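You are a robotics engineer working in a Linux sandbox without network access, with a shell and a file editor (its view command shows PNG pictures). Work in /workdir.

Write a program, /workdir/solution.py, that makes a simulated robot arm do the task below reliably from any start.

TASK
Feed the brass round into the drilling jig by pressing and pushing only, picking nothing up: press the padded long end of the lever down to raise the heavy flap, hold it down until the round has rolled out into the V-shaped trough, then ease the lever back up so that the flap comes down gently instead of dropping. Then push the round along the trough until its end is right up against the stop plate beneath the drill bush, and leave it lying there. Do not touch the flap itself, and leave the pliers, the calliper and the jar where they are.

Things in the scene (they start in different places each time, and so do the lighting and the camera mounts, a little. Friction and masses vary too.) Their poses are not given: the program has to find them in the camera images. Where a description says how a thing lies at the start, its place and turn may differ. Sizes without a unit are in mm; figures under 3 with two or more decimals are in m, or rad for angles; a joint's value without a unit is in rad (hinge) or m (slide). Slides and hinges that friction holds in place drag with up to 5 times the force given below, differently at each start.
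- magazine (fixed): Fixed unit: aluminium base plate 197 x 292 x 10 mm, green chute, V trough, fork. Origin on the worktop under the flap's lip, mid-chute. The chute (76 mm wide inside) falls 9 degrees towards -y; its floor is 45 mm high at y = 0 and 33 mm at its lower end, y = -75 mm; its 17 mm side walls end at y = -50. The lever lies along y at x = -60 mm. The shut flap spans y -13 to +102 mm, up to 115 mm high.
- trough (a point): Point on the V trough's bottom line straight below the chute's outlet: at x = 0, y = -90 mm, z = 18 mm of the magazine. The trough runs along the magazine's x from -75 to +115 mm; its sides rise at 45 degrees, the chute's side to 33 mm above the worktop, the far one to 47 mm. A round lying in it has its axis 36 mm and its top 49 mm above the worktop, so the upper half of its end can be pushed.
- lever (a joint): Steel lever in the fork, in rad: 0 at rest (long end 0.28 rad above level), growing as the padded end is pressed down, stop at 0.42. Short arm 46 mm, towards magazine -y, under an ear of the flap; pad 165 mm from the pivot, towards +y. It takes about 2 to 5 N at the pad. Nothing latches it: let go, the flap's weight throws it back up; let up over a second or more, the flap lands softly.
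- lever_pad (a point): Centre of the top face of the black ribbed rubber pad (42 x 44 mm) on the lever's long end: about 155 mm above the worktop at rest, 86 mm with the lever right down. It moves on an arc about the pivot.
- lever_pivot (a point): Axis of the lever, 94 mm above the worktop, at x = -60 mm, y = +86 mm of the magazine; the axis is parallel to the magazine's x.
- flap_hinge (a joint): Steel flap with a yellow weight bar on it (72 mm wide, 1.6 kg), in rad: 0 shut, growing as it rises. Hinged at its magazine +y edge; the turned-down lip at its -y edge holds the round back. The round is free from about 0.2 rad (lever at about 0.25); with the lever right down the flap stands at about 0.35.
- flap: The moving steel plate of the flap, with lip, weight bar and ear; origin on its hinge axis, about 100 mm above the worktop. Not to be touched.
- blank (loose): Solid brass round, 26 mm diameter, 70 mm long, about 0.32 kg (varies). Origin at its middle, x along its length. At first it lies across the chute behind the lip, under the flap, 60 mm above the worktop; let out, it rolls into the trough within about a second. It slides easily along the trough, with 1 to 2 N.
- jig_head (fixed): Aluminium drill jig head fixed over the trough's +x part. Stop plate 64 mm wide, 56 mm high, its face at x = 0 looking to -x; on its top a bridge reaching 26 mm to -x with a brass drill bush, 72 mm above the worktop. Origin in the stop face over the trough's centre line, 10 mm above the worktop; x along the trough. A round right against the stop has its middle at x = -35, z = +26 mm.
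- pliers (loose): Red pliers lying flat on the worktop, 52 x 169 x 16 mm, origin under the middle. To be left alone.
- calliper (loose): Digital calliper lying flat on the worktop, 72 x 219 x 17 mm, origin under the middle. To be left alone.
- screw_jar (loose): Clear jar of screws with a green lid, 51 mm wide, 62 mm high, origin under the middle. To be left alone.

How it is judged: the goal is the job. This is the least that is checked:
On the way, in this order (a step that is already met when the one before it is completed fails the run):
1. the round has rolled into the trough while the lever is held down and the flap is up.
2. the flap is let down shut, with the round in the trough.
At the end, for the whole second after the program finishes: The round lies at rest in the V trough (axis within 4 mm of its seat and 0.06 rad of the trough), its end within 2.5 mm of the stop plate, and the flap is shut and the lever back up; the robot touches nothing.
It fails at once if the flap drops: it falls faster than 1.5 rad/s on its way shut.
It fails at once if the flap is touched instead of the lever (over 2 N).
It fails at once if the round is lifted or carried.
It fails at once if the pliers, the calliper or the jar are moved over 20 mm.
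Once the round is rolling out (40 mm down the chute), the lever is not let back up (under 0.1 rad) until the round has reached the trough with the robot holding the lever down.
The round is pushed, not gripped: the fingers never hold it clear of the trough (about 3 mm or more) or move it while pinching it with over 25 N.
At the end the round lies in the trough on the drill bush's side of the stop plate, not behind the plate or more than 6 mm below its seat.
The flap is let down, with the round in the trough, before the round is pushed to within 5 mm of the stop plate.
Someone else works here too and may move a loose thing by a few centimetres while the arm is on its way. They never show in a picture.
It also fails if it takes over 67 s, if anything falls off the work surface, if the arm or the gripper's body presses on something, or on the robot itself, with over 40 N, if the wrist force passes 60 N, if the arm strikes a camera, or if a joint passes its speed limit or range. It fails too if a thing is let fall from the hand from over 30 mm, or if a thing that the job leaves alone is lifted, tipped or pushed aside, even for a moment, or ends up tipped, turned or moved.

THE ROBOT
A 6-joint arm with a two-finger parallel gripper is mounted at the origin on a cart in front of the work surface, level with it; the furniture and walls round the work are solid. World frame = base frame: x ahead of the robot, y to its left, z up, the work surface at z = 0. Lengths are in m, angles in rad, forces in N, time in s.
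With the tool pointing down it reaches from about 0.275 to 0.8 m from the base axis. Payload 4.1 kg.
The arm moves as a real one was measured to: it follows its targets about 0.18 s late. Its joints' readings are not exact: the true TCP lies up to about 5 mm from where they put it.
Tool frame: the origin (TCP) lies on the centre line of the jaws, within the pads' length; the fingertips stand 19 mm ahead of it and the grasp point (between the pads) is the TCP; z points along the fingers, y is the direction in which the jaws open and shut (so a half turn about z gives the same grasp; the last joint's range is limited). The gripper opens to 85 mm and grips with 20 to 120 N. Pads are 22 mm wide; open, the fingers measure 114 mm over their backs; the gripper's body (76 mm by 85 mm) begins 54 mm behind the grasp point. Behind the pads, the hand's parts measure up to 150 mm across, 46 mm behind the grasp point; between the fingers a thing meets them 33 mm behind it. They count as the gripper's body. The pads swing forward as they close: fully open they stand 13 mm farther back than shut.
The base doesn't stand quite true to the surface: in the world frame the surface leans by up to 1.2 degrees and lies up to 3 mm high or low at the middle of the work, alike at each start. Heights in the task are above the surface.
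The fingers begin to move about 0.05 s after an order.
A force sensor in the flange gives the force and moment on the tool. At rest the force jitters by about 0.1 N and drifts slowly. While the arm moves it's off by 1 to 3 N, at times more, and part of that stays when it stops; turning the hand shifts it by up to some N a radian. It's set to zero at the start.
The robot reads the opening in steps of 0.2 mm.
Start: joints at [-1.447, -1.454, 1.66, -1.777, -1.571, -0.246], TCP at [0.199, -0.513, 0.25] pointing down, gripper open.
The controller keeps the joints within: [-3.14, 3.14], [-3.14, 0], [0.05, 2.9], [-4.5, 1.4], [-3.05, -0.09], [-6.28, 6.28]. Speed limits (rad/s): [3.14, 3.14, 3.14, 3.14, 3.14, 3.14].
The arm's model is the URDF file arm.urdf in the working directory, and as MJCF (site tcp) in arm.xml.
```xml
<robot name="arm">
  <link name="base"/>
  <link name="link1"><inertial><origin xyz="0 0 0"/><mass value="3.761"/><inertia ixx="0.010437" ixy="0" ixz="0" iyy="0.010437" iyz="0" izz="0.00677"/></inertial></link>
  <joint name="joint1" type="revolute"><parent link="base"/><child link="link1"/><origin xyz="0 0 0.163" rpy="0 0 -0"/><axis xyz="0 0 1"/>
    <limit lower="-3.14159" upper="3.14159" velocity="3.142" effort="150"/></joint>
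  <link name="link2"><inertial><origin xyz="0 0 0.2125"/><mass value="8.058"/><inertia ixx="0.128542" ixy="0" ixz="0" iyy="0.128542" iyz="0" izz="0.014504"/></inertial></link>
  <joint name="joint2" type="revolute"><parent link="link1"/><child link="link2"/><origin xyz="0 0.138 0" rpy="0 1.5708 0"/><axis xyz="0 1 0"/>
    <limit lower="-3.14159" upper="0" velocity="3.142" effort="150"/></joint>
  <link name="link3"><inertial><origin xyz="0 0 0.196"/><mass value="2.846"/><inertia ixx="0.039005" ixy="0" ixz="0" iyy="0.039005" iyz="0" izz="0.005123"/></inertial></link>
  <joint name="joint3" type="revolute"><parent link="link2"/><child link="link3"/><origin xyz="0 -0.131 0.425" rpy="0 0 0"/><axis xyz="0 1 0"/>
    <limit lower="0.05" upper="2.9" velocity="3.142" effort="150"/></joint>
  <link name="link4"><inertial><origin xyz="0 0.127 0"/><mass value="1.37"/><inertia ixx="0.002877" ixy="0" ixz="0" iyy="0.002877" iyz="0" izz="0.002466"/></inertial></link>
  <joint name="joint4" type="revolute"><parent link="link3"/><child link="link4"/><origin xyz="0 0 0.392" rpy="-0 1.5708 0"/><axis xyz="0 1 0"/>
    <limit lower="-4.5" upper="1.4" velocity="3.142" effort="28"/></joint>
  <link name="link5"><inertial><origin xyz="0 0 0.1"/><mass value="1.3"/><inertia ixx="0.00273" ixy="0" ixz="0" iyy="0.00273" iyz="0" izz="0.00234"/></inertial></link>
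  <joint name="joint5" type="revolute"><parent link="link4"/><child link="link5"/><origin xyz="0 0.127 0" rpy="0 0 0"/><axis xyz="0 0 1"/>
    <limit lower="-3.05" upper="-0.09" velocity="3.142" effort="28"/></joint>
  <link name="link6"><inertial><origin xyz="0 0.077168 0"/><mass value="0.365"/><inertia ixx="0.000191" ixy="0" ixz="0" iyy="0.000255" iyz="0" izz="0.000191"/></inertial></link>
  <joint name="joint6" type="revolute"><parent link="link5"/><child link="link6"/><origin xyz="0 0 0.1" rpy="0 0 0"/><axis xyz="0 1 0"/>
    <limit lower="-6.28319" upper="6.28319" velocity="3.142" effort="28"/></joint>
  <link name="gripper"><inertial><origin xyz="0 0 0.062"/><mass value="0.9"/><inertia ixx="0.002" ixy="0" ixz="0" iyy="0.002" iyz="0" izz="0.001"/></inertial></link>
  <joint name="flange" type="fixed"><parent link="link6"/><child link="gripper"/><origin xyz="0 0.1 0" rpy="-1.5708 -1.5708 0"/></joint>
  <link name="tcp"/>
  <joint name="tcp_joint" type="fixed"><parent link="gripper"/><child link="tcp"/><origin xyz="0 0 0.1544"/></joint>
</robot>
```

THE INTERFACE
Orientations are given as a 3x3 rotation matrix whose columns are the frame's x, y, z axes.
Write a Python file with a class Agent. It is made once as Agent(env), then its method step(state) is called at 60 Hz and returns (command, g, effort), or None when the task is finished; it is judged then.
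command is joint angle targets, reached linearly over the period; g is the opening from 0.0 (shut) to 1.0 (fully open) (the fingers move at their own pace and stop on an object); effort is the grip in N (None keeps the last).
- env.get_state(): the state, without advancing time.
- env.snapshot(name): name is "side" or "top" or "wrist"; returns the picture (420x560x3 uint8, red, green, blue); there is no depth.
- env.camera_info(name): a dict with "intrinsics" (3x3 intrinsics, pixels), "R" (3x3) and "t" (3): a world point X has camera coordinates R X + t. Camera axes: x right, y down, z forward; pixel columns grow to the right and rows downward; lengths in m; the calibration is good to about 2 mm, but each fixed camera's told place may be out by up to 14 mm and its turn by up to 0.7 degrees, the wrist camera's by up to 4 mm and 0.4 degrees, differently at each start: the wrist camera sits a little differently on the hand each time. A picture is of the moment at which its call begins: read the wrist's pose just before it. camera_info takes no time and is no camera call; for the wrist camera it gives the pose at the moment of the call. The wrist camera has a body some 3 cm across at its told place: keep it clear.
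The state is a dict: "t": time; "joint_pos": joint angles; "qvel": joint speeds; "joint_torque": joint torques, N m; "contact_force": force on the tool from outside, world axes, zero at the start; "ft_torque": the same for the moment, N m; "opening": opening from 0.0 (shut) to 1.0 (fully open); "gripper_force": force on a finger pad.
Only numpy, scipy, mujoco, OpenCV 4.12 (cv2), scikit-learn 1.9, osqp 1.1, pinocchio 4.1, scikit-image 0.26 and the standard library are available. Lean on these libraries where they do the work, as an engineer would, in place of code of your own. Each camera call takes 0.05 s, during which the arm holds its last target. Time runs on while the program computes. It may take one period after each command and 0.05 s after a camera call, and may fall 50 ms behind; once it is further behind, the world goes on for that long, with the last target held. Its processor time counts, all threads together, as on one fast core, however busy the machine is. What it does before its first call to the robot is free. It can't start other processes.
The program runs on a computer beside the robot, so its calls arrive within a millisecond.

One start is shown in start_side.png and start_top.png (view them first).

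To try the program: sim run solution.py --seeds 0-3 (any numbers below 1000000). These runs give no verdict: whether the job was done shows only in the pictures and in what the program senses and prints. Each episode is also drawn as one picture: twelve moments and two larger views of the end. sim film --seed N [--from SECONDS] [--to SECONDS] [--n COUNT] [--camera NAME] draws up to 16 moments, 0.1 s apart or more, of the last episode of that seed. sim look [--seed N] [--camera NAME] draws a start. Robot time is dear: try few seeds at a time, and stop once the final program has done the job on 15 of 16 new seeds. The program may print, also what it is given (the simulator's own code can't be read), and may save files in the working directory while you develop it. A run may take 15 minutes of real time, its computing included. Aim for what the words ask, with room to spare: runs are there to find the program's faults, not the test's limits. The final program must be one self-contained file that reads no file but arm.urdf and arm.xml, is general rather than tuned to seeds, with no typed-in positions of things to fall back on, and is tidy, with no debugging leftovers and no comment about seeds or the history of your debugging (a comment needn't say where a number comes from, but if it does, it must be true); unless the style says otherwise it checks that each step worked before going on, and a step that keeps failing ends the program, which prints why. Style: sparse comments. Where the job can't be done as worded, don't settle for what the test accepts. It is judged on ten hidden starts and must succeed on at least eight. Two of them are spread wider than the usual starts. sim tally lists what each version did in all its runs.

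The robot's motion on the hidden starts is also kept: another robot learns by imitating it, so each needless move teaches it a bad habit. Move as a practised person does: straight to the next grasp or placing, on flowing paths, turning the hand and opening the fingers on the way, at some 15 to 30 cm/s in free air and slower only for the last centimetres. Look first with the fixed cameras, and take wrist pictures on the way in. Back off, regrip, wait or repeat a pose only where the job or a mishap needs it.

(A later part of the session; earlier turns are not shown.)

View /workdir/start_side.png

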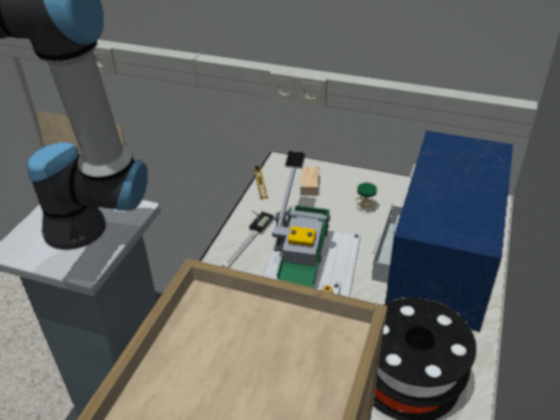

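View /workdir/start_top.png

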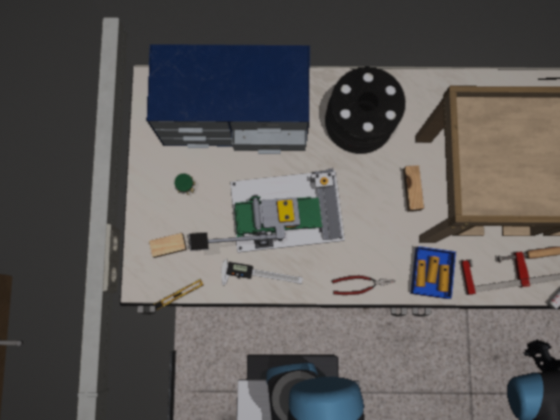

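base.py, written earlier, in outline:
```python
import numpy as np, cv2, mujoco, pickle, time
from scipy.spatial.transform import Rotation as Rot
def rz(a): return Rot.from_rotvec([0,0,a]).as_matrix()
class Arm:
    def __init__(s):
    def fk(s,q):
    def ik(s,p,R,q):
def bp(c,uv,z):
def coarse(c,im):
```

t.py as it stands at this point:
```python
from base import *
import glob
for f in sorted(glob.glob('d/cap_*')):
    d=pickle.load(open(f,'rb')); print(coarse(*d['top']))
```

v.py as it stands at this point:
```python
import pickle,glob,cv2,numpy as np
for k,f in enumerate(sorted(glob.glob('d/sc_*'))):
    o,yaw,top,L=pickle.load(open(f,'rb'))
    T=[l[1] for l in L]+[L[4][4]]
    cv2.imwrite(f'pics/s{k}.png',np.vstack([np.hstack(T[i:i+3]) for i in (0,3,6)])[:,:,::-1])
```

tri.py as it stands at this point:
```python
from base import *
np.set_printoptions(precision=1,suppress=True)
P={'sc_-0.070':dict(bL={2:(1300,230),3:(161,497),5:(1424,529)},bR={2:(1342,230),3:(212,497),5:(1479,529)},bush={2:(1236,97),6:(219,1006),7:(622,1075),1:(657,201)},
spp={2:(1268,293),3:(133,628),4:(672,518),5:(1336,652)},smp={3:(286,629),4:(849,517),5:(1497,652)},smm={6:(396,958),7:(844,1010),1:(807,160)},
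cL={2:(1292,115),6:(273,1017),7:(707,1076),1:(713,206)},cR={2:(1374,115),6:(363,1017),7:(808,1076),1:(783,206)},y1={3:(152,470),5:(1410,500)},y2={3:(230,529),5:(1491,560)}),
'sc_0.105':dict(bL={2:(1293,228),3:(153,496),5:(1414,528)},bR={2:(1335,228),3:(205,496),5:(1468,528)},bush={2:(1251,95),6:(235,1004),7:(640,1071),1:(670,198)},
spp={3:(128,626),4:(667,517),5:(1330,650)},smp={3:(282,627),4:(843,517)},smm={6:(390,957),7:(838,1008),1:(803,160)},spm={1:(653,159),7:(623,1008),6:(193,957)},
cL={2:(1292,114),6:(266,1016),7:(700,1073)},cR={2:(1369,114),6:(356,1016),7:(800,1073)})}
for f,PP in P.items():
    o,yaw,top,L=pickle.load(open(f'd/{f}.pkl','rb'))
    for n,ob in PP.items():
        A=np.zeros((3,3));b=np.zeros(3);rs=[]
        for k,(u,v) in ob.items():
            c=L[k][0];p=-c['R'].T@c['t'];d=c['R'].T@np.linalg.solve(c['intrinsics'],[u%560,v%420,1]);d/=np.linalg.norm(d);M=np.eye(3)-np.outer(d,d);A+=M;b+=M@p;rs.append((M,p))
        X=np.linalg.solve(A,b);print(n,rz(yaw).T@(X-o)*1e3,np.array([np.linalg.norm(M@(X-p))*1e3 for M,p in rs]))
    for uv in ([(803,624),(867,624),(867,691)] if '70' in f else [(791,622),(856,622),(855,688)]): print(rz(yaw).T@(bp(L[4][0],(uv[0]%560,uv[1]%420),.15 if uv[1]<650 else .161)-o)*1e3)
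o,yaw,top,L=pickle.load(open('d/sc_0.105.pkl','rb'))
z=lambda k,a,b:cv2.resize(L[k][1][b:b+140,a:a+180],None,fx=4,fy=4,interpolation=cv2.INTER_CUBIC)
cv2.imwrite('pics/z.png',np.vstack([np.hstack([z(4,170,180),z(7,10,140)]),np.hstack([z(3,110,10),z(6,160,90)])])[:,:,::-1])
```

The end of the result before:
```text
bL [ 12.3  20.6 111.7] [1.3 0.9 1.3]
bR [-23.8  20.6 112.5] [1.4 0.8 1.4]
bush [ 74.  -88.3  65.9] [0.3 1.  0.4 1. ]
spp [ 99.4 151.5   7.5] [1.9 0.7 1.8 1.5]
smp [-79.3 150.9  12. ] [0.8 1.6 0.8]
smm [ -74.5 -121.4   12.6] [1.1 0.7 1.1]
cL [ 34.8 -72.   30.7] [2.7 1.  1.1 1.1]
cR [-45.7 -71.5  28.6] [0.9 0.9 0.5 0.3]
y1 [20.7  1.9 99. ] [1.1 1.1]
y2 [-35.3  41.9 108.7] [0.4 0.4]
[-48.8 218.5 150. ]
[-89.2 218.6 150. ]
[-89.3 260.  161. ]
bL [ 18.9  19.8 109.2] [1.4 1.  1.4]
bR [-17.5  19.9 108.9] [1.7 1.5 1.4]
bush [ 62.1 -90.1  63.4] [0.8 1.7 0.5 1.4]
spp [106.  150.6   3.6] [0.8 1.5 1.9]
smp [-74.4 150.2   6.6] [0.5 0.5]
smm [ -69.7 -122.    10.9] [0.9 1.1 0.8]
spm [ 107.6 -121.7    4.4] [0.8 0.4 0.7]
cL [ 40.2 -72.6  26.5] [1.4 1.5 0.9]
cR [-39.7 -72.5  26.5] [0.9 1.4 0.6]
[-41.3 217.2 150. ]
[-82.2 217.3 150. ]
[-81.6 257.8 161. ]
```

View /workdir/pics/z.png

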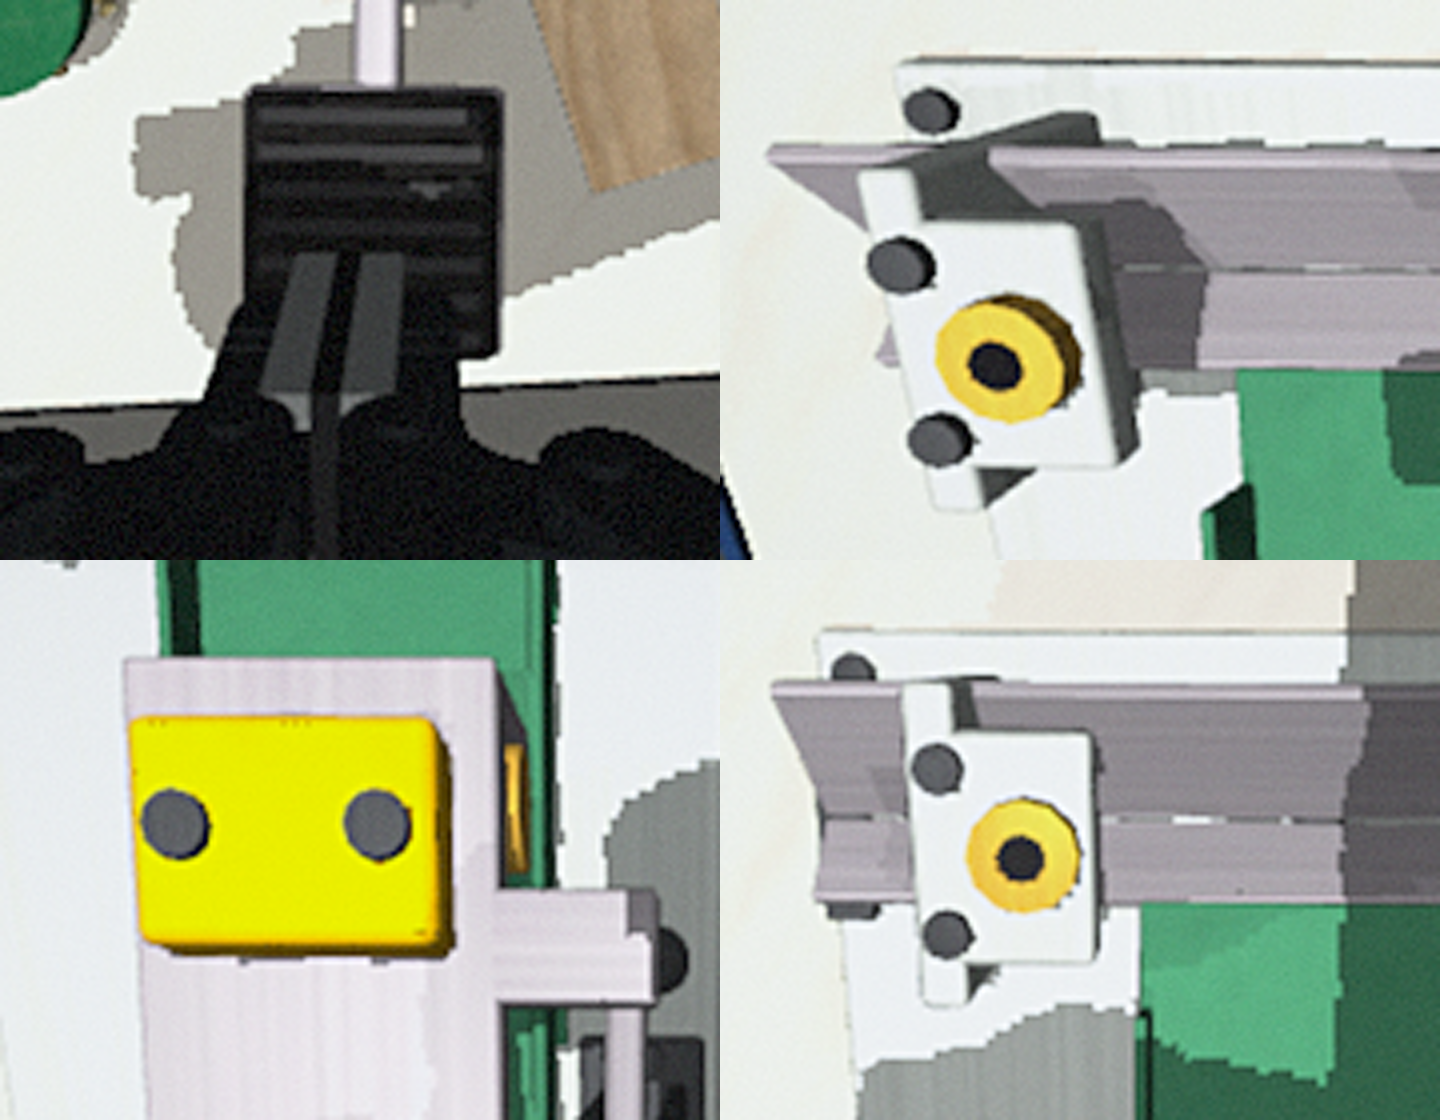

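```bash
cd /workdir; cat > t2.py <<'E'
from base import *
import glob
from scipy.optimize import least_squares
np.set_printoptions(precision=3,suppress=True)
d=pickle.load(open(sorted(glob.glob('d/cap_*'))[2],'rb'))
cv2.imwrite('pics/z.png',np.hstack([cv2.resize(d[k][1],None,fx=1.7,fy=1.7) for k in ('top','side')])[:,:,::-1])
exec(open('tri.py').read().split("for f,PP")[0])
D=[pickle.load(open(f'd/{f}.pkl','rb')) for f in P]
def res(x):
    bx,by,bz,x0,x1,y0,y1,sz,w=x[:9]; r=[]
    for i,PP in enumerate(P.values()):
        p=x[9+13*i:22+13*i]; o,yaw,_,L=D[i]; R=Rot.from_rotvec(p[3:6]*1e-3).as_matrix()@rz(yaw)
        M=dict(bL=(bx,by,bz),bR=(-bx,by,bz),bush=(p[6],-90,72),spp=(x1,y1,sz),smp=(x0,y1,sz),smm=(x0,y0,sz),spm=(x1,y0,sz),cL=(w,-75,33),cR=(-w,-75,33))
        def pr(X,c):
            Y=Rot.from_rotvec(p[10:13]*1e-3).apply(c['R']@X+c['t'])+p[7:10]*1e-3; return (c['intrinsics']@Y)[:2]/Y[2]
        W=lambda m:o+p[:3]*1e-3+R@np.array(m)*1e-3
        for n,ob in PP.items():
            if n in M:
                for k,(u,v) in ob.items(): r+=list((pr(W(M[n]),L[k][0])-(u%560,v%420))/.7)
        for m,(u,v) in zip([(-39,219.1,149),(-81,219.1,149),(-81,261.3,161)],[[(803,624),(867,624),(867,691)],[(791,622),(856,622),(855,688)]][i]): r+=list((pr(W(m),L[4][0])-(u%560,v%420))/1.5)
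        a,B=Arm_.fk(L[4][2]['joint_pos']); r+=list(pr(a+B@[.011,0,.019],L[4][0])-[(264,255),(257,243.5)][i])
        r+=list(p[7:10]/2.3)+list(p[10:13]/4)
    return np.array(r)
Arm_=Arm()
s=least_squares(res,np.r_[18,20,115,-72,107,-122,150,12,40,([0]*6+[70]+[0]*6)*2])
np.set_printoptions(precision=1,suppress=True)
print(s.x[:9],s.x[9:22],s.x[22:],s.fun.std(),np.sqrt(np.diag(np.linalg.inv(s.jac.T@s.jac)))[:22],sep='\n')
E
python3 t2.py
```

View /workdir/pics/z.png

```text
[  18.2   18.9  115.6  -70.3  107.9 -123.5  148.    13.2   40.5]
[-4.2  0.5 -5.8 14.8 20.4 17.6 78.5  5.3  3.9 -0.3 -1.2 -8.4  9.9]
[-0.8  3.7 -5.7 12.2 23.8 14.8 60.9  1.4 -1.9  0.3 -2.8 -5.2 14.5]
1.1551054659037587
[0.2 0.3 0.8 0.3 0.6 0.3 0.4 0.9 0.2 0.8 1.2 2.2 3.7 3.9 1.4 0.4 0.6 0.7
 2.3 2.3 2.4 1.3]
```

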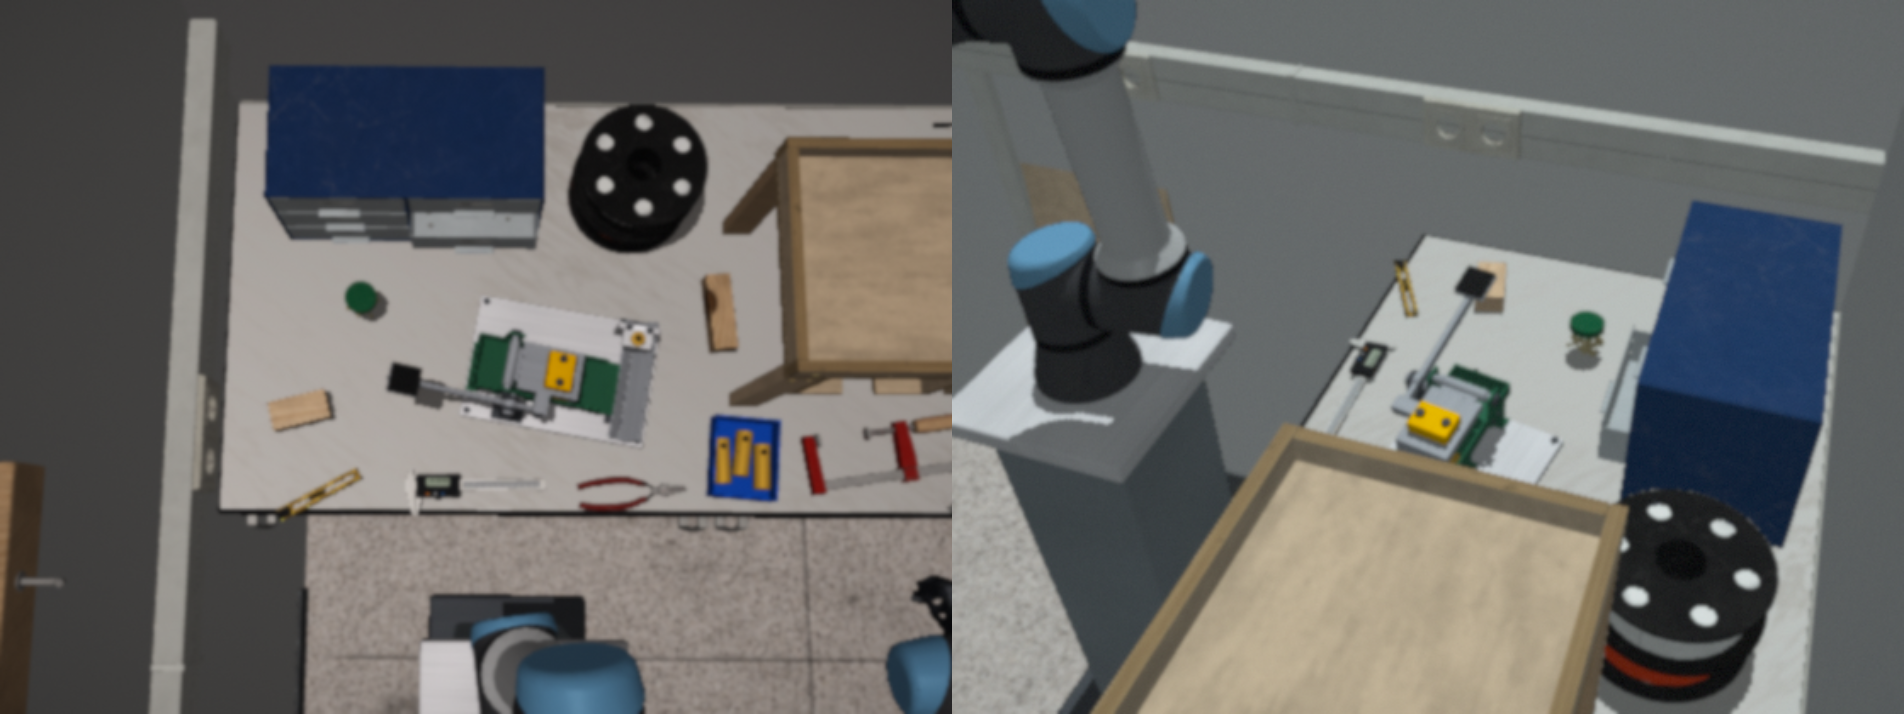

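```bash
cd /workdir; cat > t3.py <<'E'
from base import *
import glob
d=pickle.load(open(sorted(glob.glob('d/cap_*'))[2],'rb'))
def tri(a,b):
    A=np.zeros((3,3));B=np.zeros(3)
    for c,(u,v) in ((d['top'][0],a),(d['side'][0],(b[0]-952,b[1]))):
        p=-c['R'].T@c['t'];e=c['R'].T@np.linalg.solve(c['intrinsics'],[u/1.7,v/1.7,1]);e/=np.linalg.norm(e);M=np.eye(3)-np.outer(e,e);A+=M;B+=M@p
    return np.linalg.solve(A,B).round(3)
print(tri((787,374),(1285,426)),tri((787,140),(1625,507)),bp(d['top'][0],(730/1.7,403/1.7),0),'cab',tri((267,195),(1692,203)),tri((543,197),(1640,385)),bp(d['top'][0],(475/1.7,250/1.7),0.05))
E
python3 t3.py
cat > solution.py <<'E'
"""Feed the brass round into the drilling jig: press the lever, ease it up, push the round home.

Places are in the magazine's frame unless named otherwise. The top camera finds the magazine
roughly; wrist pictures taken on the move refine it. All work is done with the shut fingertips.
"""
import os

import cv2
import mujoco
import numpy as np
from scipy.ndimage import convolve1d, map_coordinates
from scipy.optimize import least_squares, minimize
from scipy.spatial.transform import Rotation

DT = 1 / 60
SNAPSHOT_TIME = 0.05
ARM_LAG = 0.18

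TIP_AHEAD = 0.019
TIP_HALF_WIDTH = 0.011
TIP_HALF_THICKNESS = 0.0075
HAND_DOWN = np.array([[0., -1, 0], [-1, 0, 0], [0, 0, -1]])  # jaws along the trough, camera to -y

PIVOT = np.array([-0.060, 0.086, 0.094])
LEVER_ARM, PAD_RISE, LEVER_SLOPE = 0.165, 0.016, 0.28
LEVER_PRESSED = 0.36
BAR = np.array([0, 0.019, 0.112])
TROUGH_Y, TROUGH_START = -0.090, -0.075
ROUND_LENGTH = 0.070
BUSH_Z, BUSH_TO_STOP = 0.072, 0.013
PUSH_Y, PUSH_Z = -0.089, 0.039

# Dark discs seen from above: x, y, z, radius. The bush's x differs from jig to jig.
MARKS = np.array([
    [0.0182, 0.0189, 0.1156, 0.0055], [-0.0182, 0.0189, 0.1156, 0.0055],
    [0.1079, 0.1480, 0.0132, 0.0055], [-0.0703, 0.1480, 0.0132, 0.0055],
    [0.1079, -0.1235, 0.0132, 0.0055], [-0.0703, -0.1235, 0.0132, 0.0055],
    [np.nan, TROUGH_Y, BUSH_Z, 0.0042]])
BOLTS, BUSH = (0, 1), 6

BUMP_FORCE, STOP_FORCE = 14.0, 6.0
TRIES = 3


class Failure(Exception):
    pass


def turn(vector):
    return cv2.Rodrigues(np.asarray(vector, float))[0]


def grid(xs, ys, z):
    return np.array([(x, y, z) for x in xs for y in ys])


def colour_maps(image):
    """Yellowness, greenness and brightness, the first two nearly free of shading."""
    r, g, b = cv2.split(image.astype(np.float32))
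    value = np.maximum(np.maximum(r, g), b)
    return (np.minimum(r, g) - b) / (value + 15), (g - np.maximum(r, b)) / (value + 15), value


def tip_on_pad(angle):
    """Where the fingertips' middle is when they hold the lever at this angle."""
    slope = LEVER_SLOPE - angle
    c, s = np.cos(slope), np.sin(slope)
    return PIVOT + [0, LEVER_ARM * c - PAD_RISE * s,
                    LEVER_ARM * s + PAD_RISE * c + TIP_HALF_WIDTH * abs(s / c)]


def timed_path(start, legs, blend):
    """Sample straight legs of (point, speed) once a period, rounded over `blend` seconds."""
    points = np.array([start] + [point for point, _ in legs], float)
    lengths = np.linalg.norm(np.diff(points, axis=0), axis=1)
    times = np.r_[0, np.cumsum(lengths / [speed for _, speed in legs])]
    t = np.arange(-blend / 2, times[-1] + blend / 2 + DT, DT)
    path = np.column_stack([np.interp(t, times, axis) for axis in points.T])
    window = np.hanning(int(blend / DT) | 1)
    return convolve1d(path, window / window.sum(), axis=0, mode="nearest")


class Arm:
    def __init__(self):
        beside = os.path.join(os.path.dirname(os.path.abspath(__file__)), "arm.xml")
        self.model = mujoco.MjModel.from_xml_path(beside if os.path.exists(beside) else "arm.xml")
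        self.data = mujoco.MjData(self.model)

    def tip(self, q):
        self.data.qpos[:] = q
        mujoco.mj_kinematics(self.model, self.data)
        site = self.data.site("tcp")
        R = site.xmat.reshape(3, 3).copy()
        return site.xpos + TIP_AHEAD * R[:, 2], R

    def solve(self, point, R, q):
        jacobian = np.zeros((6, 6))
        for _ in range(8):
            at, turned = self.tip(q)
            error = np.r_[point - at, Rotation.from_matrix(R @ turned.T).as_rotvec()]
            if np.abs(error).max() < 1e-5:
                return q
            mujoco.mj_comPos(self.model, self.data)
            mujoco.mj_jac(self.model, self.data, jacobian[:3], jacobian[3:], at,
                          self.model.body("gripper").id)
            q = q + np.linalg.solve(jacobian, error)
        raise Failure("the work is out of the arm's reach")


class View:
    """A picture and its camera. A pose is the magazine's origin and rotation vector."""

    def __init__(self, info, image):
        self.K, self.R, self.t = (np.asarray(info[key], float) for key in ("intrinsics", "R", "t"))
        self.image = image
        self.yellow, self.green, self.value = colour_maps(image)

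    def project(self, points, pose, mount=np.zeros(6)):
        """Pixels of magazine points; `mount` corrects the camera's told place and turn."""
        world = points @ turn(pose[3:]).T + pose[:3]
        return self.pixels(world, mount)

    def pixels(self, world, mount):
        seen = ((world @ self.R.T + self.t) @ turn(mount[3:]).T + mount[:3]) @ self.K.T
        return seen[:, :2] / seen[:, 2:]

    def sample(self, channel, points, pose, mount=np.zeros(6)):
        return map_coordinates(channel, self.project(points, pose, mount).T[::-1], order=1)

    def on_level(self, pixel, z):
        eye = -self.R.T @ self.t
        ray = self.R.T @ np.linalg.solve(self.K, [*pixel, 1])
        return eye + ray * (z - eye[2]) / ray[2]


def find_magazine(view):
    """Match the yellow bar, the green chute and the black pad in the top picture."""
    yellow = np.clip(view.yellow / 0.6, 0, 1)
    green = np.clip(view.green / 0.25, 0, 1)
    dark = np.clip(1.2 - 2 * view.value / np.percentile(view.value, 85), 0, 1)

    def square(centre, half_x, half_y, edge_only=False):
        unit = grid(np.linspace(-1, 1, 5), np.linspace(-1, 1, 5), 0)
        if edge_only:
            unit = unit[np.abs(unit).max(axis=1) == 1]
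        return centre + unit * [half_x, half_y, 0]

    pad = tip_on_pad(0) - [0, 0, 0.003]
    parts = [(yellow, square(BAR, 0.026, 0.018), 1), (yellow, square(BAR, 0.031, 0.023, True), -0.5),
             (dark, square(pad, 0.018, 0.018), 1), (dark, square(pad, 0.024, 0.024, True), -0.5),
             (green, square([0, -0.048, 0.037], 0.032, 0.020), 1),
             (green, square([0, 0.135, 0.066], 0.032, 0.012), 0.5)]

    def full(x):
        return np.array([x[0], x[1], 0, 0, 0, x[2]])

    def misfit(x):
        return -sum(weight * view.sample(channel, points, full(x)).mean()
                    for channel, points, weight in parts)

    _, _, stats, centres = cv2.connectedComponentsWithStats((view.yellow > 0.35).astype(np.uint8))
    guesses = []
    for box, centre in zip(stats[1:], centres[1:]):
        x, y = np.round(centre).astype(int)
        if box[4] > 100 and green[max(y - 30, 0):y + 30, max(x - 30, 0):x + 30].sum() > 100:
            bar = view.on_level(centre, BAR[2])
            guesses += [np.r_[(bar - turn([0, 0, yaw]) @ BAR)[:2], yaw]
                        for yaw in np.arange(-np.pi, np.pi, 0.07)]
    if not guesses:
        return None
    guess = min(guesses, key=misfit)
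    simplex = guess + np.vstack([np.zeros(3), np.diag([0.003, 0.003, 0.02])])
    best = minimize(misfit, guess, method="Nelder-Mead",
                    options=dict(initial_simplex=simplex, xatol=3e-4, fatol=1e-3))
    return full(best.x) if best.fun < -1.8 else None


def find_bush(view, pose):
    xs = np.arange(0.030, 0.115, 0.001)
    profile = view.sample(view.yellow, grid(xs, TROUGH_Y + np.linspace(-0.008, 0.008, 5), BUSH_Z), pose)
    profile = np.convolve(profile.reshape(len(xs), -1).mean(axis=1), np.ones(21) / 21, "same")
    return xs[profile.argmax()] if profile.max() > 0.15 else None


def find_round(view, pose, bush_x, mount=np.zeros(6)):
    """The x of the round's rear end if it lies in the trough, else None."""
    xs = np.arange(TROUGH_START - 0.02, bush_x - 0.022, 0.0005)
    points = grid(xs, TROUGH_Y + np.linspace(-0.005, 0.005, 5), 0.048)
    profile = view.sample(view.yellow, points, pose, mount).reshape(len(xs), -1).mean(axis=1)
    level = np.sort(profile)[-40]
    if level < 0.25:
        return None
    brass = np.convolve(profile > level / 2, np.ones(12), "valid") == 12
    return xs[brass.argmax()] if brass.any() else None


class Survey:
    """The magazine's pose, the bush's x and the wrist camera's mount, fitted to wrist pictures."""
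    PRIOR = np.array([0.02, 0.02, 0.008, 0.015, 0.015, 0.03, 0.005] + [0.0023] * 3 + [0.004] * 3)
    CELL = 0.0007

    def __init__(self, pose, bush_x):
        self.rough = np.r_[pose, bush_x, np.zeros(6)]
        self.x = self.rough.copy()
        self.sightings = []
        self.brightest = 0

    pose = property(lambda self: self.x[:6])
    bush_x = property(lambda self: self.x[6])
    mount = property(lambda self: self.x[7:])

    @staticmethod
    def marks(bush_x):
        points = MARKS[:, :3].copy()
        points[BUSH, 0] = bush_x
        return points

    @staticmethod
    def in_clear(pixels):
        """Inside the wrist picture and off the hand, which fills its lower part."""
        u, v = pixels.T
        return (u > 10) & (u < 550) & (v > 10) & (v < np.minimum(215 + 0.6 * np.abs(u - 256), 400))

    def disc_scores(self, view, point, radius, reach):
        """How well a dark disc fits at each cell of a level patch round the point."""
        rim = round(1.5 * radius / self.CELL)
        half = reach + rim
        corners = np.float32([[-1, -1], [1, -1], [1, 1], [-1, 1]]) * half
        pixels = view.project(point + np.c_[corners * self.CELL, np.zeros(4)], self.pose, self.mount)
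        warp = cv2.getPerspectiveTransform(np.float32(pixels), corners + half)
        patch = cv2.warpPerspective(np.log(view.value + 20), warp, (2 * half + 1,) * 2,
                                    borderMode=cv2.BORDER_REPLICATE)
        distance = np.hypot(*np.mgrid[-rim:rim + 1, -rim:rim + 1])
        disc = np.float32(np.clip(distance - radius / self.CELL + 0.5, 0, 1))
        return cv2.matchTemplate(patch, disc, cv2.TM_CCOEFF_NORMED)

    def find_marks(self, view):
        """Pixels of the marks by index: first their common shift, then each one near it."""
        slack = 8
        reach = 16 if self.sightings else 55
        points = self.marks(self.bush_x)
        scores = {i: self.disc_scores(view, points[i], MARKS[i, 3], reach)
                  for i in np.flatnonzero(self.in_clear(view.project(points, self.pose, self.mount)))}
        if not scores:
            return {}
        spread = np.ones((2 * slack + 1,) * 2, np.uint8)
        votes = sum(cv2.dilate(np.maximum(score - 0.5, 0), spread) for score in scores.values())
        near = np.zeros(votes.shape, np.uint8)
        near[np.unravel_index(cv2.blur(votes, (5, 5)).argmax(), votes.shape)] = 1
        near = cv2.dilate(near, spread)
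        found = {}
        for i, score in scores.items():
            _, peak, _, _ = cv2.minMaxLoc(score, near)
            if peak > 0.68:
                moments = cv2.moments(np.maximum(score - 0.85 * peak, 0) * cv2.dilate(near, spread[:5, :5]))
                cell = np.array([moments["m10"], moments["m01"]]) / moments["m00"] - reach
                pixel = view.project(points[i:i + 1] + np.r_[cell * self.CELL, 0], self.pose, self.mount)
                if self.in_clear(pixel)[0]:
                    found[i] = pixel[0]
        return found

    def find_fingertips(self, view, edge):
        """Pixel of the tips' front edge, taken against the brightest background so far."""
        u, v = np.round(view.pixels(edge[None], np.zeros(6))[0]).astype(int)
        self.brightest = np.maximum(self.brightest, view.value)
        window = cv2.medianBlur(self.brightest[v - 20:v + 20, u - 40:u + 40], 3)
        finger = window < 0.55 * np.percentile(window, 90)
        rows = np.flatnonzero(finger.sum(axis=1) > 14)
        if len(rows) == 0 or not 2 < rows[0] < 36:
            return None
        columns = np.flatnonzero(finger[rows[0] + 2])
        if len(columns) == 0 or not 22 <= np.ptp(columns) <= 33:
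            return None
        return np.array([u - 40 + (columns[0] + columns[-1]) / 2, v - 20 + rows[0] - 0.5])

    def add(self, view, tip_edge):
        """Take in a wrist picture; returns the indices of the marks that it confirms."""
        found = self.find_marks(view)
        tips = self.find_fingertips(view, tip_edge)
        if len(found) < (1 if self.sightings else 3):
            return []
        self.sightings.append((view, list(found), np.array(list(found.values()))))

        def errors(x, sighting):
            seen_in, indices, pixels = sighting
            return seen_in.project(self.marks(x[6])[indices], x[:6], x[7:]) - pixels

        def residuals(x):
            # The arm's own error changes with its pose, so older pictures count for less.
            parts = [0.8 ** age * errors(x, sighting).ravel()
                     for age, sighting in enumerate(self.sightings[:-7:-1])]
            if tips is not None:
                parts.append(view.pixels(tip_edge[None], x[7:])[0] - tips)
            return np.concatenate(parts + [(x - self.rough) / self.PRIOR])

        self.x = least_squares(residuals, self.x, x_scale=self.PRIOR, loss="soft_l1", f_scale=1.5,
                               max_nfev=8, ftol=1e-3).x
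        misses = np.linalg.norm(errors(self.x, self.sightings[-1]), axis=1)
        return [i for i, miss in zip(found, misses) if miss < 4]


class Agent:
    def __init__(self, env):
        self.env = env
        self.arm = Arm()
        self.state = env.get_state()
        self.q = np.array(self.state["joint_pos"], float)
        self.forces = []
        self.job = self.run()

    def step(self, state):
        self.state = state
        self.forces = self.forces[-2:] + [np.asarray(state["contact_force"])]
        try:
            q = next(self.job)
        except StopIteration:
            return None
        except Failure as failure:
            print("Giving up:", failure)
            return None
        return q, 0.0, 40.0

    def run(self):
        self.locate()
        round_x = yield from self.release_round()
        yield from self.push_round(round_x)
        print("The round lies against the stop and the flap is shut.")

    # Sensing

    def view(self, camera):
        return View(self.env.camera_info(camera), self.env.snapshot(camera))

    def wrist_view(self):
        tip, R = self.arm.tip(self.env.get_state()["joint_pos"])
        view = self.view("wrist")
        return view, self.survey.add(view, tip + TIP_HALF_WIDTH * R[:, 0])

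    def force(self):
        return turn(self.frame[3:]).T @ np.mean(self.forces, axis=0)

    def tip(self):
        """Where the fingertips really are; `self.target` is where they are sent."""
        return turn(self.frame[3:]).T @ (self.arm.tip(self.state["joint_pos"])[0] - self.frame[:3])

    def locate(self):
        for _ in range(TRIES):
            view = self.view("top")
            self.top_pose = find_magazine(view)
            bush_x = None if self.top_pose is None else find_bush(view, self.top_pose)
            if bush_x is not None:
                break
        else:
            raise Failure("the magazine and its drill bush are not to be seen from above")
        self.survey = Survey(self.top_pose, bush_x)
        self.frame = self.top_pose.copy()
        self.frame_ahead = self.frame.copy()
        self.target = self.tip()
        hand = turn(self.frame[3:]) @ HAND_DOWN
        self.hand_offset = Rotation.from_matrix(self.arm.tip(self.q)[1] @ hand.T).as_rotvec()
        self.start_time = self.env.get_state()["t"]

    # Moving

    def command(self, target):
        """Joint targets for a fingertip place. New estimates and the hand's turn are eased in."""
        self.frame_ahead += 0.15 * (self.survey.pose - self.frame_ahead)
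        self.frame += 0.15 * (self.frame_ahead - self.frame)
        left = 0.5 + 0.5 * np.cos(np.pi * np.clip((self.state["t"] - self.start_time) / 1.6, 0, 1))
        R = turn(self.frame[3:])
        self.target = np.array(target, float)
        self.q = self.arm.solve(self.frame[:3] + R @ self.target,
                                turn(left * self.hand_offset) @ R @ HAND_DOWN, self.q)
        return self.q

    def follow(self, plan, looks=(), stop=lambda: False):
        """Run along the path that `plan` returns; True if `stop` cut it short.

        Each look is (when, action): once `when` holds for the target, the action takes a picture
        and the path is planned afresh.
        """
        looks = list(looks)
        path = plan()
        index, held = 0, round(SNAPSHOT_TIME / DT)
        while index < len(path) - 1:
            if stop():
                return True
            index += 1
            if looks and looks[0][0](path[index]):
                # The target is held during the picture, so it is sent half that time ahead.
                yield self.command(path[min(index + held // 2, len(path) - 1)])
                looks.pop(0)[1]()
                path = plan()
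                index = min(index + held, len(path) - 2)
            else:
                yield self.command(path[index])
        return False

    def move(self, legs, blend=0.3, looks=(), stop=lambda: False):
        path = timed_path(self.target, legs, blend)
        return (yield from self.follow(lambda: path, looks, stop))

    def hold(self, seconds):
        for _ in range(round(seconds / DT)):
            yield self.command(self.target)

    def bumped(self):
        return np.linalg.norm(self.force()) > BUMP_FORCE

    # The job

    def release_round(self):
        """Press the lever and keep it down until the round lies in the trough."""
        over_pad = tip_on_pad(0) + [0, -0.004, 0.028]
        arc = [(tip_on_pad(angle), 0.07) for angle in np.linspace(0, LEVER_PRESSED, 8)]
        confirmed = []

        def look():
            confirmed.extend(self.wrist_view()[1])

        def unsafe():
            return self.bumped() or (self.target[1] > 0.21 and len(confirmed) < 5)

        looks = [(lambda p, y=y: p[1] > y, look) for y in (0.03, 0.11, 0.18)]
        legs = [([-0.085, 0.03, 0.215], 0.29), (over_pad + [0, -0.03, 0.012], 0.25), (over_pad, 0.16)]
        if (yield from self.move(legs + arc, 0.5, looks, unsafe)):
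            if self.target[2] > tip_on_pad(0.25)[2]:
                yield from self.move([(self.target * [1, 1, 0] + [0, 0, 0.21], 0.04)])
                raise Failure("the lever's pad is not where the cameras put it")
            self.target = self.tip() + [0, 0, 0.003]

        last, deadline = None, self.state["t"] + 3
        while self.state["t"] < deadline:
            round_x = find_round(self.view("top"), self.top_pose, self.survey.bush_x)
            if round_x is not None and last is not None and abs(round_x - last) < 0.003:
                return round_x
            last = round_x
            yield from self.hold(0.15)
        return None

    def push_round(self, round_x):
        """Ease the lever up, come down behind the round and push it against the stop."""
        self.round_x = -ROUND_LENGTH / 2 if round_x is None else round_x
        self.round_seen = self.flap_shut = False
        start = self.target
        rise = [(tip_on_pad(angle), 0.045) for angle in np.linspace(LEVER_PRESSED, 0, 8)
                if tip_on_pad(angle)[2] > start[2]]
        rise += [(tip_on_pad(0) + [0, 0, 0.006], 0.045), (tip_on_pad(0) + [0, -0.01, 0.03], 0.14)]

        def look_at_flap():
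            self.flap_shut |= any(bolt in BOLTS for bolt in self.wrist_view()[1] + [None])

        def look_at_round():
            view, _ = self.wrist_view()
            seen = find_round(view, self.survey.pose, self.survey.bush_x, self.survey.mount)
            if seen is not None:
                self.round_x, self.round_seen = seen, True

        def plan():
            x = self.round_x - TIP_HALF_THICKNESS - 0.014
            home = self.survey.bush_x + BUSH_TO_STOP - ROUND_LENGTH - TIP_HALF_THICKNESS
            return timed_path(start, rise + [
                ([-0.055, -0.02, 0.165], 0.26), ([x, PUSH_Y, 0.10], 0.22), ([x, PUSH_Y, 0.06], 0.15),
                ([x, PUSH_Y, PUSH_Z], 0.07), ([home - 0.008, PUSH_Y, PUSH_Z], 0.05),
                ([home + 0.010, PUSH_Y, PUSH_Z], 0.012)], 0.4)

        looks = [(lambda p: p[1] < 0.13, look_at_flap), (lambda p: p[1] < 0.02, look_at_round),
                 (lambda p: p[1] < -0.06, look_at_round)]
        base = [self.force()]

        def stop():
            if self.target[2] > 0.045:
                base[0] = self.force()
                return self.bumped()
            return np.linalg.norm(self.force() - base[0]) > STOP_FORCE

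        hit = yield from self.follow(plan, looks, stop)
        self.target = self.tip()
        print("hit", hit, self.target, self.round_x, self.round_seen, self.flap_shut, self.survey.bush_x)
        yield from self.move([(self.target + [-0.008, 0, 0.002], 0.06), (self.target + [-0.015, 0, 0.07], 0.18)])
        yield from self.hold(ARM_LAG)
        look_at_round()
        print(self.round_x, self.survey.bush_x)
E
cat > mkdbg.py <<'E'
s=open('solution.py').read()
s+='''
import pickle,time
_A=Agent
class Env:
    def __init__(s,e): s.e=e; s.L=[]
    def get_state(s): return s.e.get_state()
    def camera_info(s,n): return s.e.camera_info(n)
    def snapshot(s,n):
        st=s.e.get_state(); c=s.e.camera_info(n); im=s.e.snapshot(n); s.L.append((n,c,im,st)); return im
class Agent(_A):
    def __init__(s,e): s.log=[]; s.xs=[]; super().__init__(Env(e))
    def wrist_view(s):
        t=time.process_time(); r=super().wrist_view(); s.xs.append((s.survey.x.copy(),r[1],time.process_time()-t,s.survey.sightings[-1][1:] if s.survey.sightings and s.survey.sightings[-1][0] is r[0] else None)); return r
    def step(s,st):
        r=super().step(st)
        if hasattr(s,'frame'): s.log.append(np.r_[st['t'],s.target,s.tip(),turn(s.frame[3:]).T@st['contact_force'],s.arm.tip(st['joint_pos'])[0],st['qvel']])
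        if r is None:
            n=f"/workdir/d/run_{s.top_pose[0]:.3f}_{s.top_pose[1]:.3f}.pkl"; print(n, s.top_pose.round(3))
            pickle.dump(dict(log=np.array(s.log),pics=s.env.L,xs=s.xs,top=s.top_pose),open(n,'wb'))
        return r
'''
open('dbg.py','w').write(s)
E
cat > t.py <<'E'
from solution import *
import glob,pickle,time
np.set_printoptions(precision=1,suppress=True,linewidth=200)
for f in sorted(glob.glob('d/cap_*')):
    d=pickle.load(open(f,'rb')); t=time.time(); v=View(*d['top']); p=find_magazine(v); b=find_bush(v,p); print(p*1e3,b,find_round(v,p,b),time.time()-t)
A=Arm()
for f in sorted(glob.glob('d/sc_*')):
    o,yaw,top,L=pickle.load(open(f,'rb')); v=View(*top); p=find_magazine(v); S=Survey(p,find_bush(v,p))
    for l in L[2:]:
        t=time.time(); a,R=A.tip(l[2]['joint_pos']); v=View(l[0],l[1]); ok=S.add(v,a+.011*R[:,0]); t=time.time()-t
        print(list(map(int,ok)),len(S.sightings[-1][1]),(S.x-S.rough)*1e3,S.find_fingertips(v,a+.011*R[:,0]),round(t,3))
E
python3 t.py
```

```text
[ 0.517 -0.316  0.333] [ 0.82  -0.327  0.34 ] [ 0.51971551 -0.32798768  0.        ] cab [0.787 0.366 0.214] [ 0.788 -0.023  0.206] [0.75771013 0.07564702 0.05      ]
[555.   33.    0.    0.    0.  160.4] 0.06400000000000003 None 0.152299165725708
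[ 603.9   40.3    0.     0.     0.  -151.4] 0.07200000000000004 None 0.16012859344482422
[ 553.4  -68.8    0.     0.     0.  -188.3] 0.07700000000000004 None 0.13842535018920898
[ 572.6 -113.8    0.     0.     0.    41.4] 0.059000000000000025 None 0.15012288093566895
[597.5 107.1   0.    0.    0.  -81.2] 0.05700000000000002 None 0.14466524124145508
[ 558.5  -87.3    0.     0.     0.  -161.3] 0.07000000000000003 None 0.1512160301208496
[582.4  12.7   0.    0.    0.  -43.8] 0.08200000000000005 None 0.1374819278717041
[602.2  77.1   0.    0.    0.  -91.2] 0.06400000000000003 None 0.15787625312805176
[0, 1, 6] 3 [-6.2  0.3 -1.8  0.5  0.   0.1 -0.5  0.1 -0.1  0.1  0.   0.1  0. ] None 0.049
[0, 1, 2, 3] 4 [-8.7  2.6 -4.1 10.4 15.6  3.9  3.3  0.1 -0.1  0.3 -1.2 -0.3  4.7] None 0.038
[2, 3] 2 [-9.   3.  -4.5 12.7 20.7  7.   3.7  0.1 -0.1  0.3 -1.8 -0.4  7. ] None 0.035
[0, 1, 2, 3] 4 [-8.1  3.7 -4.5 12.  15.   9.2  3.2  0.1 -0.1  0.3 -0.9 -0.6 11.2] None 0.041
[5, 6] 2 [-7.9  4.  -5.1 14.3 12.8  9.   2.2  0.1 -0.1  0.4 -0.5 -1.  10.3] None 0.055
[4, 5, 6] 3 [-7.4 -0.4 -5.2  9.   9.   9.8  2.1  0.6  3.4  0.  -3.1 -0.1 11.4] [257.  254.5] 0.074
[0, 1, 6] 3 [ -0.1  -2.4  -4.9  -1.1   2.1 -10.1   1.2  -0.   -0.1   0.3   0.2   0.2   0.2] None 0.036
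[0, 1, 2, 3] 4 [-2.6  1.2 -5.9  9.  19.7 -7.7  5.3  0.5 -1.6  0.6 -0.8 -0.2  6. ] [257.  243.5] 0.042
[2, 3] 2 [-2.8  1.7 -6.4 11.5 25.9 -3.9  5.6  0.6 -1.7  0.7 -1.4 -0.3  9.1] [257.  243.5] 0.033
[0, 1, 2, 3] 4 [-1.6  2.4 -6.3 11.3 18.8 -1.6  5.1  0.7 -1.5  0.7 -0.6 -0.4 14.9] [257.  243.5] 0.048
[6] 1 [-2.   2.3 -6.2  9.9 18.8 -3.8  5.   0.6 -1.5  0.7 -0.4 -0.2 11.4] [257.  243.5] 0.035
[4, 5, 6] 3 [-0.9  2.  -5.9  9.3 14.3 -0.2  4.9  0.5 -1.6  0.6 -1.2  0.7 15.6] [257.  243.5] 0.072
```

```bash
cd /workdir; cat > v.py <<'E'
import pickle,glob,cv2,numpy as np
R=[]
for k,f in enumerate(sorted(glob.glob('d/sc_*'))):
    o,yaw,top,L=pickle.load(open(f,'rb'))
    T=[l[1][227:267,216:296] for l in L]; T=T[2:5]+[np.max(T[2:5],0)]
    R.append(np.hstack(T)); print(T[-1].max(2)[[10,32]])
cv2.imwrite(f'pics/z.png',cv2.resize(np.vstack(R),None,fx=6,fy=6,interpolation=0)[:,:,::-1])
E
python3 v.py; python3 -m cProfile -s tottime t.py | grep -A16 tottime
```

View /workdir/pics/z.png

```text
[[255 255 255 247 230 224 222 222 244 249 255 255 254 253 253 252 248 238
  224 222 222 222 245 229 226 235 226 229 232 229 229 229 229 229 230 229
  232 232 233 233 236 232 233 234 231 234 233 232 232 232 234 233 234 234
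  233 235 234 235 234 234 235 237 240 214 189 184 184 192 148  99  99 158
  183 235 255 250 224 223 235 233]
 [225 229 224 226 228 229 227 224 226 225 225 224 225 228 225 224 228 229
  232 229 229 226 226 229 229 234 228 163  96 103 102 103 102 106 100 102
  107  79  25  28  29  30  30  30  86 111 101 104 107 104 107 101 102  97
  106 187 218 208 221 221 213 200 149 122 114 117 119 115 118 119 115 114
  117 243 255 244 228 230 230 235]]
[[197 195 195 194 195 194 195 196 185 164 153 155 155 165 159 156 152 155
  151 151 158 153 153 153 154 151 154 153 155 152 151 150 154 156 153 155
  156 150 155 159 152 152 154 156 153 149 149 147 150 154 152 148 150 154
  153 147 130 144 156 150 156 155 154 151 156 159 152 160 155 164 155 152
  159 153 157 156 158 153 152 156]
 [241 241 248 240 183 155 153 153 157 161 153 106  17  16  29  21  23  20
   32  29  19  24  23  41  61  65  65  65  66  66  68  65  68  69  55  35
   20  18  17  21  17  29  59  71  65  68  66  65  68  64  64  66  66  53
   31  22  23  25  18  24  22  18  25  22  24  24  25  13 100 144 149 153
  159 150 153 155 162 168 167 178]]
   ncalls  tottime  percall  cumtime  percall filename:lineno(function)
    24810    0.350    0.000    0.350    0.000 {Rodrigues}
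    12178    0.329    0.000    0.482    0.000 solution.py:123(pixels)
    11732    0.217    0.000    0.923    0.000 solution.py:118(project)
     8718    0.139    0.000    0.288    0.000 _methods.py:117(_mean)
   100/97    0.125    0.001    0.133    0.001 {built-in method _imp.create_dynamic}
   100/81    0.117    0.001    0.209    0.003 {built-in method _imp.exec_dynamic}
      511    0.096    0.000    0.096    0.000 {built-in method marshal.loads}
     8718    0.085    0.000    0.439    0.000 _interpolation.py:374(map_coordinates)
    10372    0.079    0.000    0.079    0.000 {method 'reduce' of 'numpy.ufunc' objects}
     8718    0.072    0.000    0.072    0.000 {built-in method scipy.ndimage._nd_image.geometric_transform}
     8718    0.067    0.000    0.238    0.000 _ni_support.py:78(_get_output)
     8718    0.056    0.000    0.060    0.000 _methods.py:75(_count_reduce_items)
       22    0.054    0.002    0.054    0.002 {split}
     8718    0.054    0.000    0.141    0.000 _dtype.py:342(_name_get)
     1013    0.049    0.000    0.049    0.000 {method 'read' of '_io.BufferedReader' objects}
    13652    0.048    0.000    0.048    0.000 {built-in method numpy.array}
```

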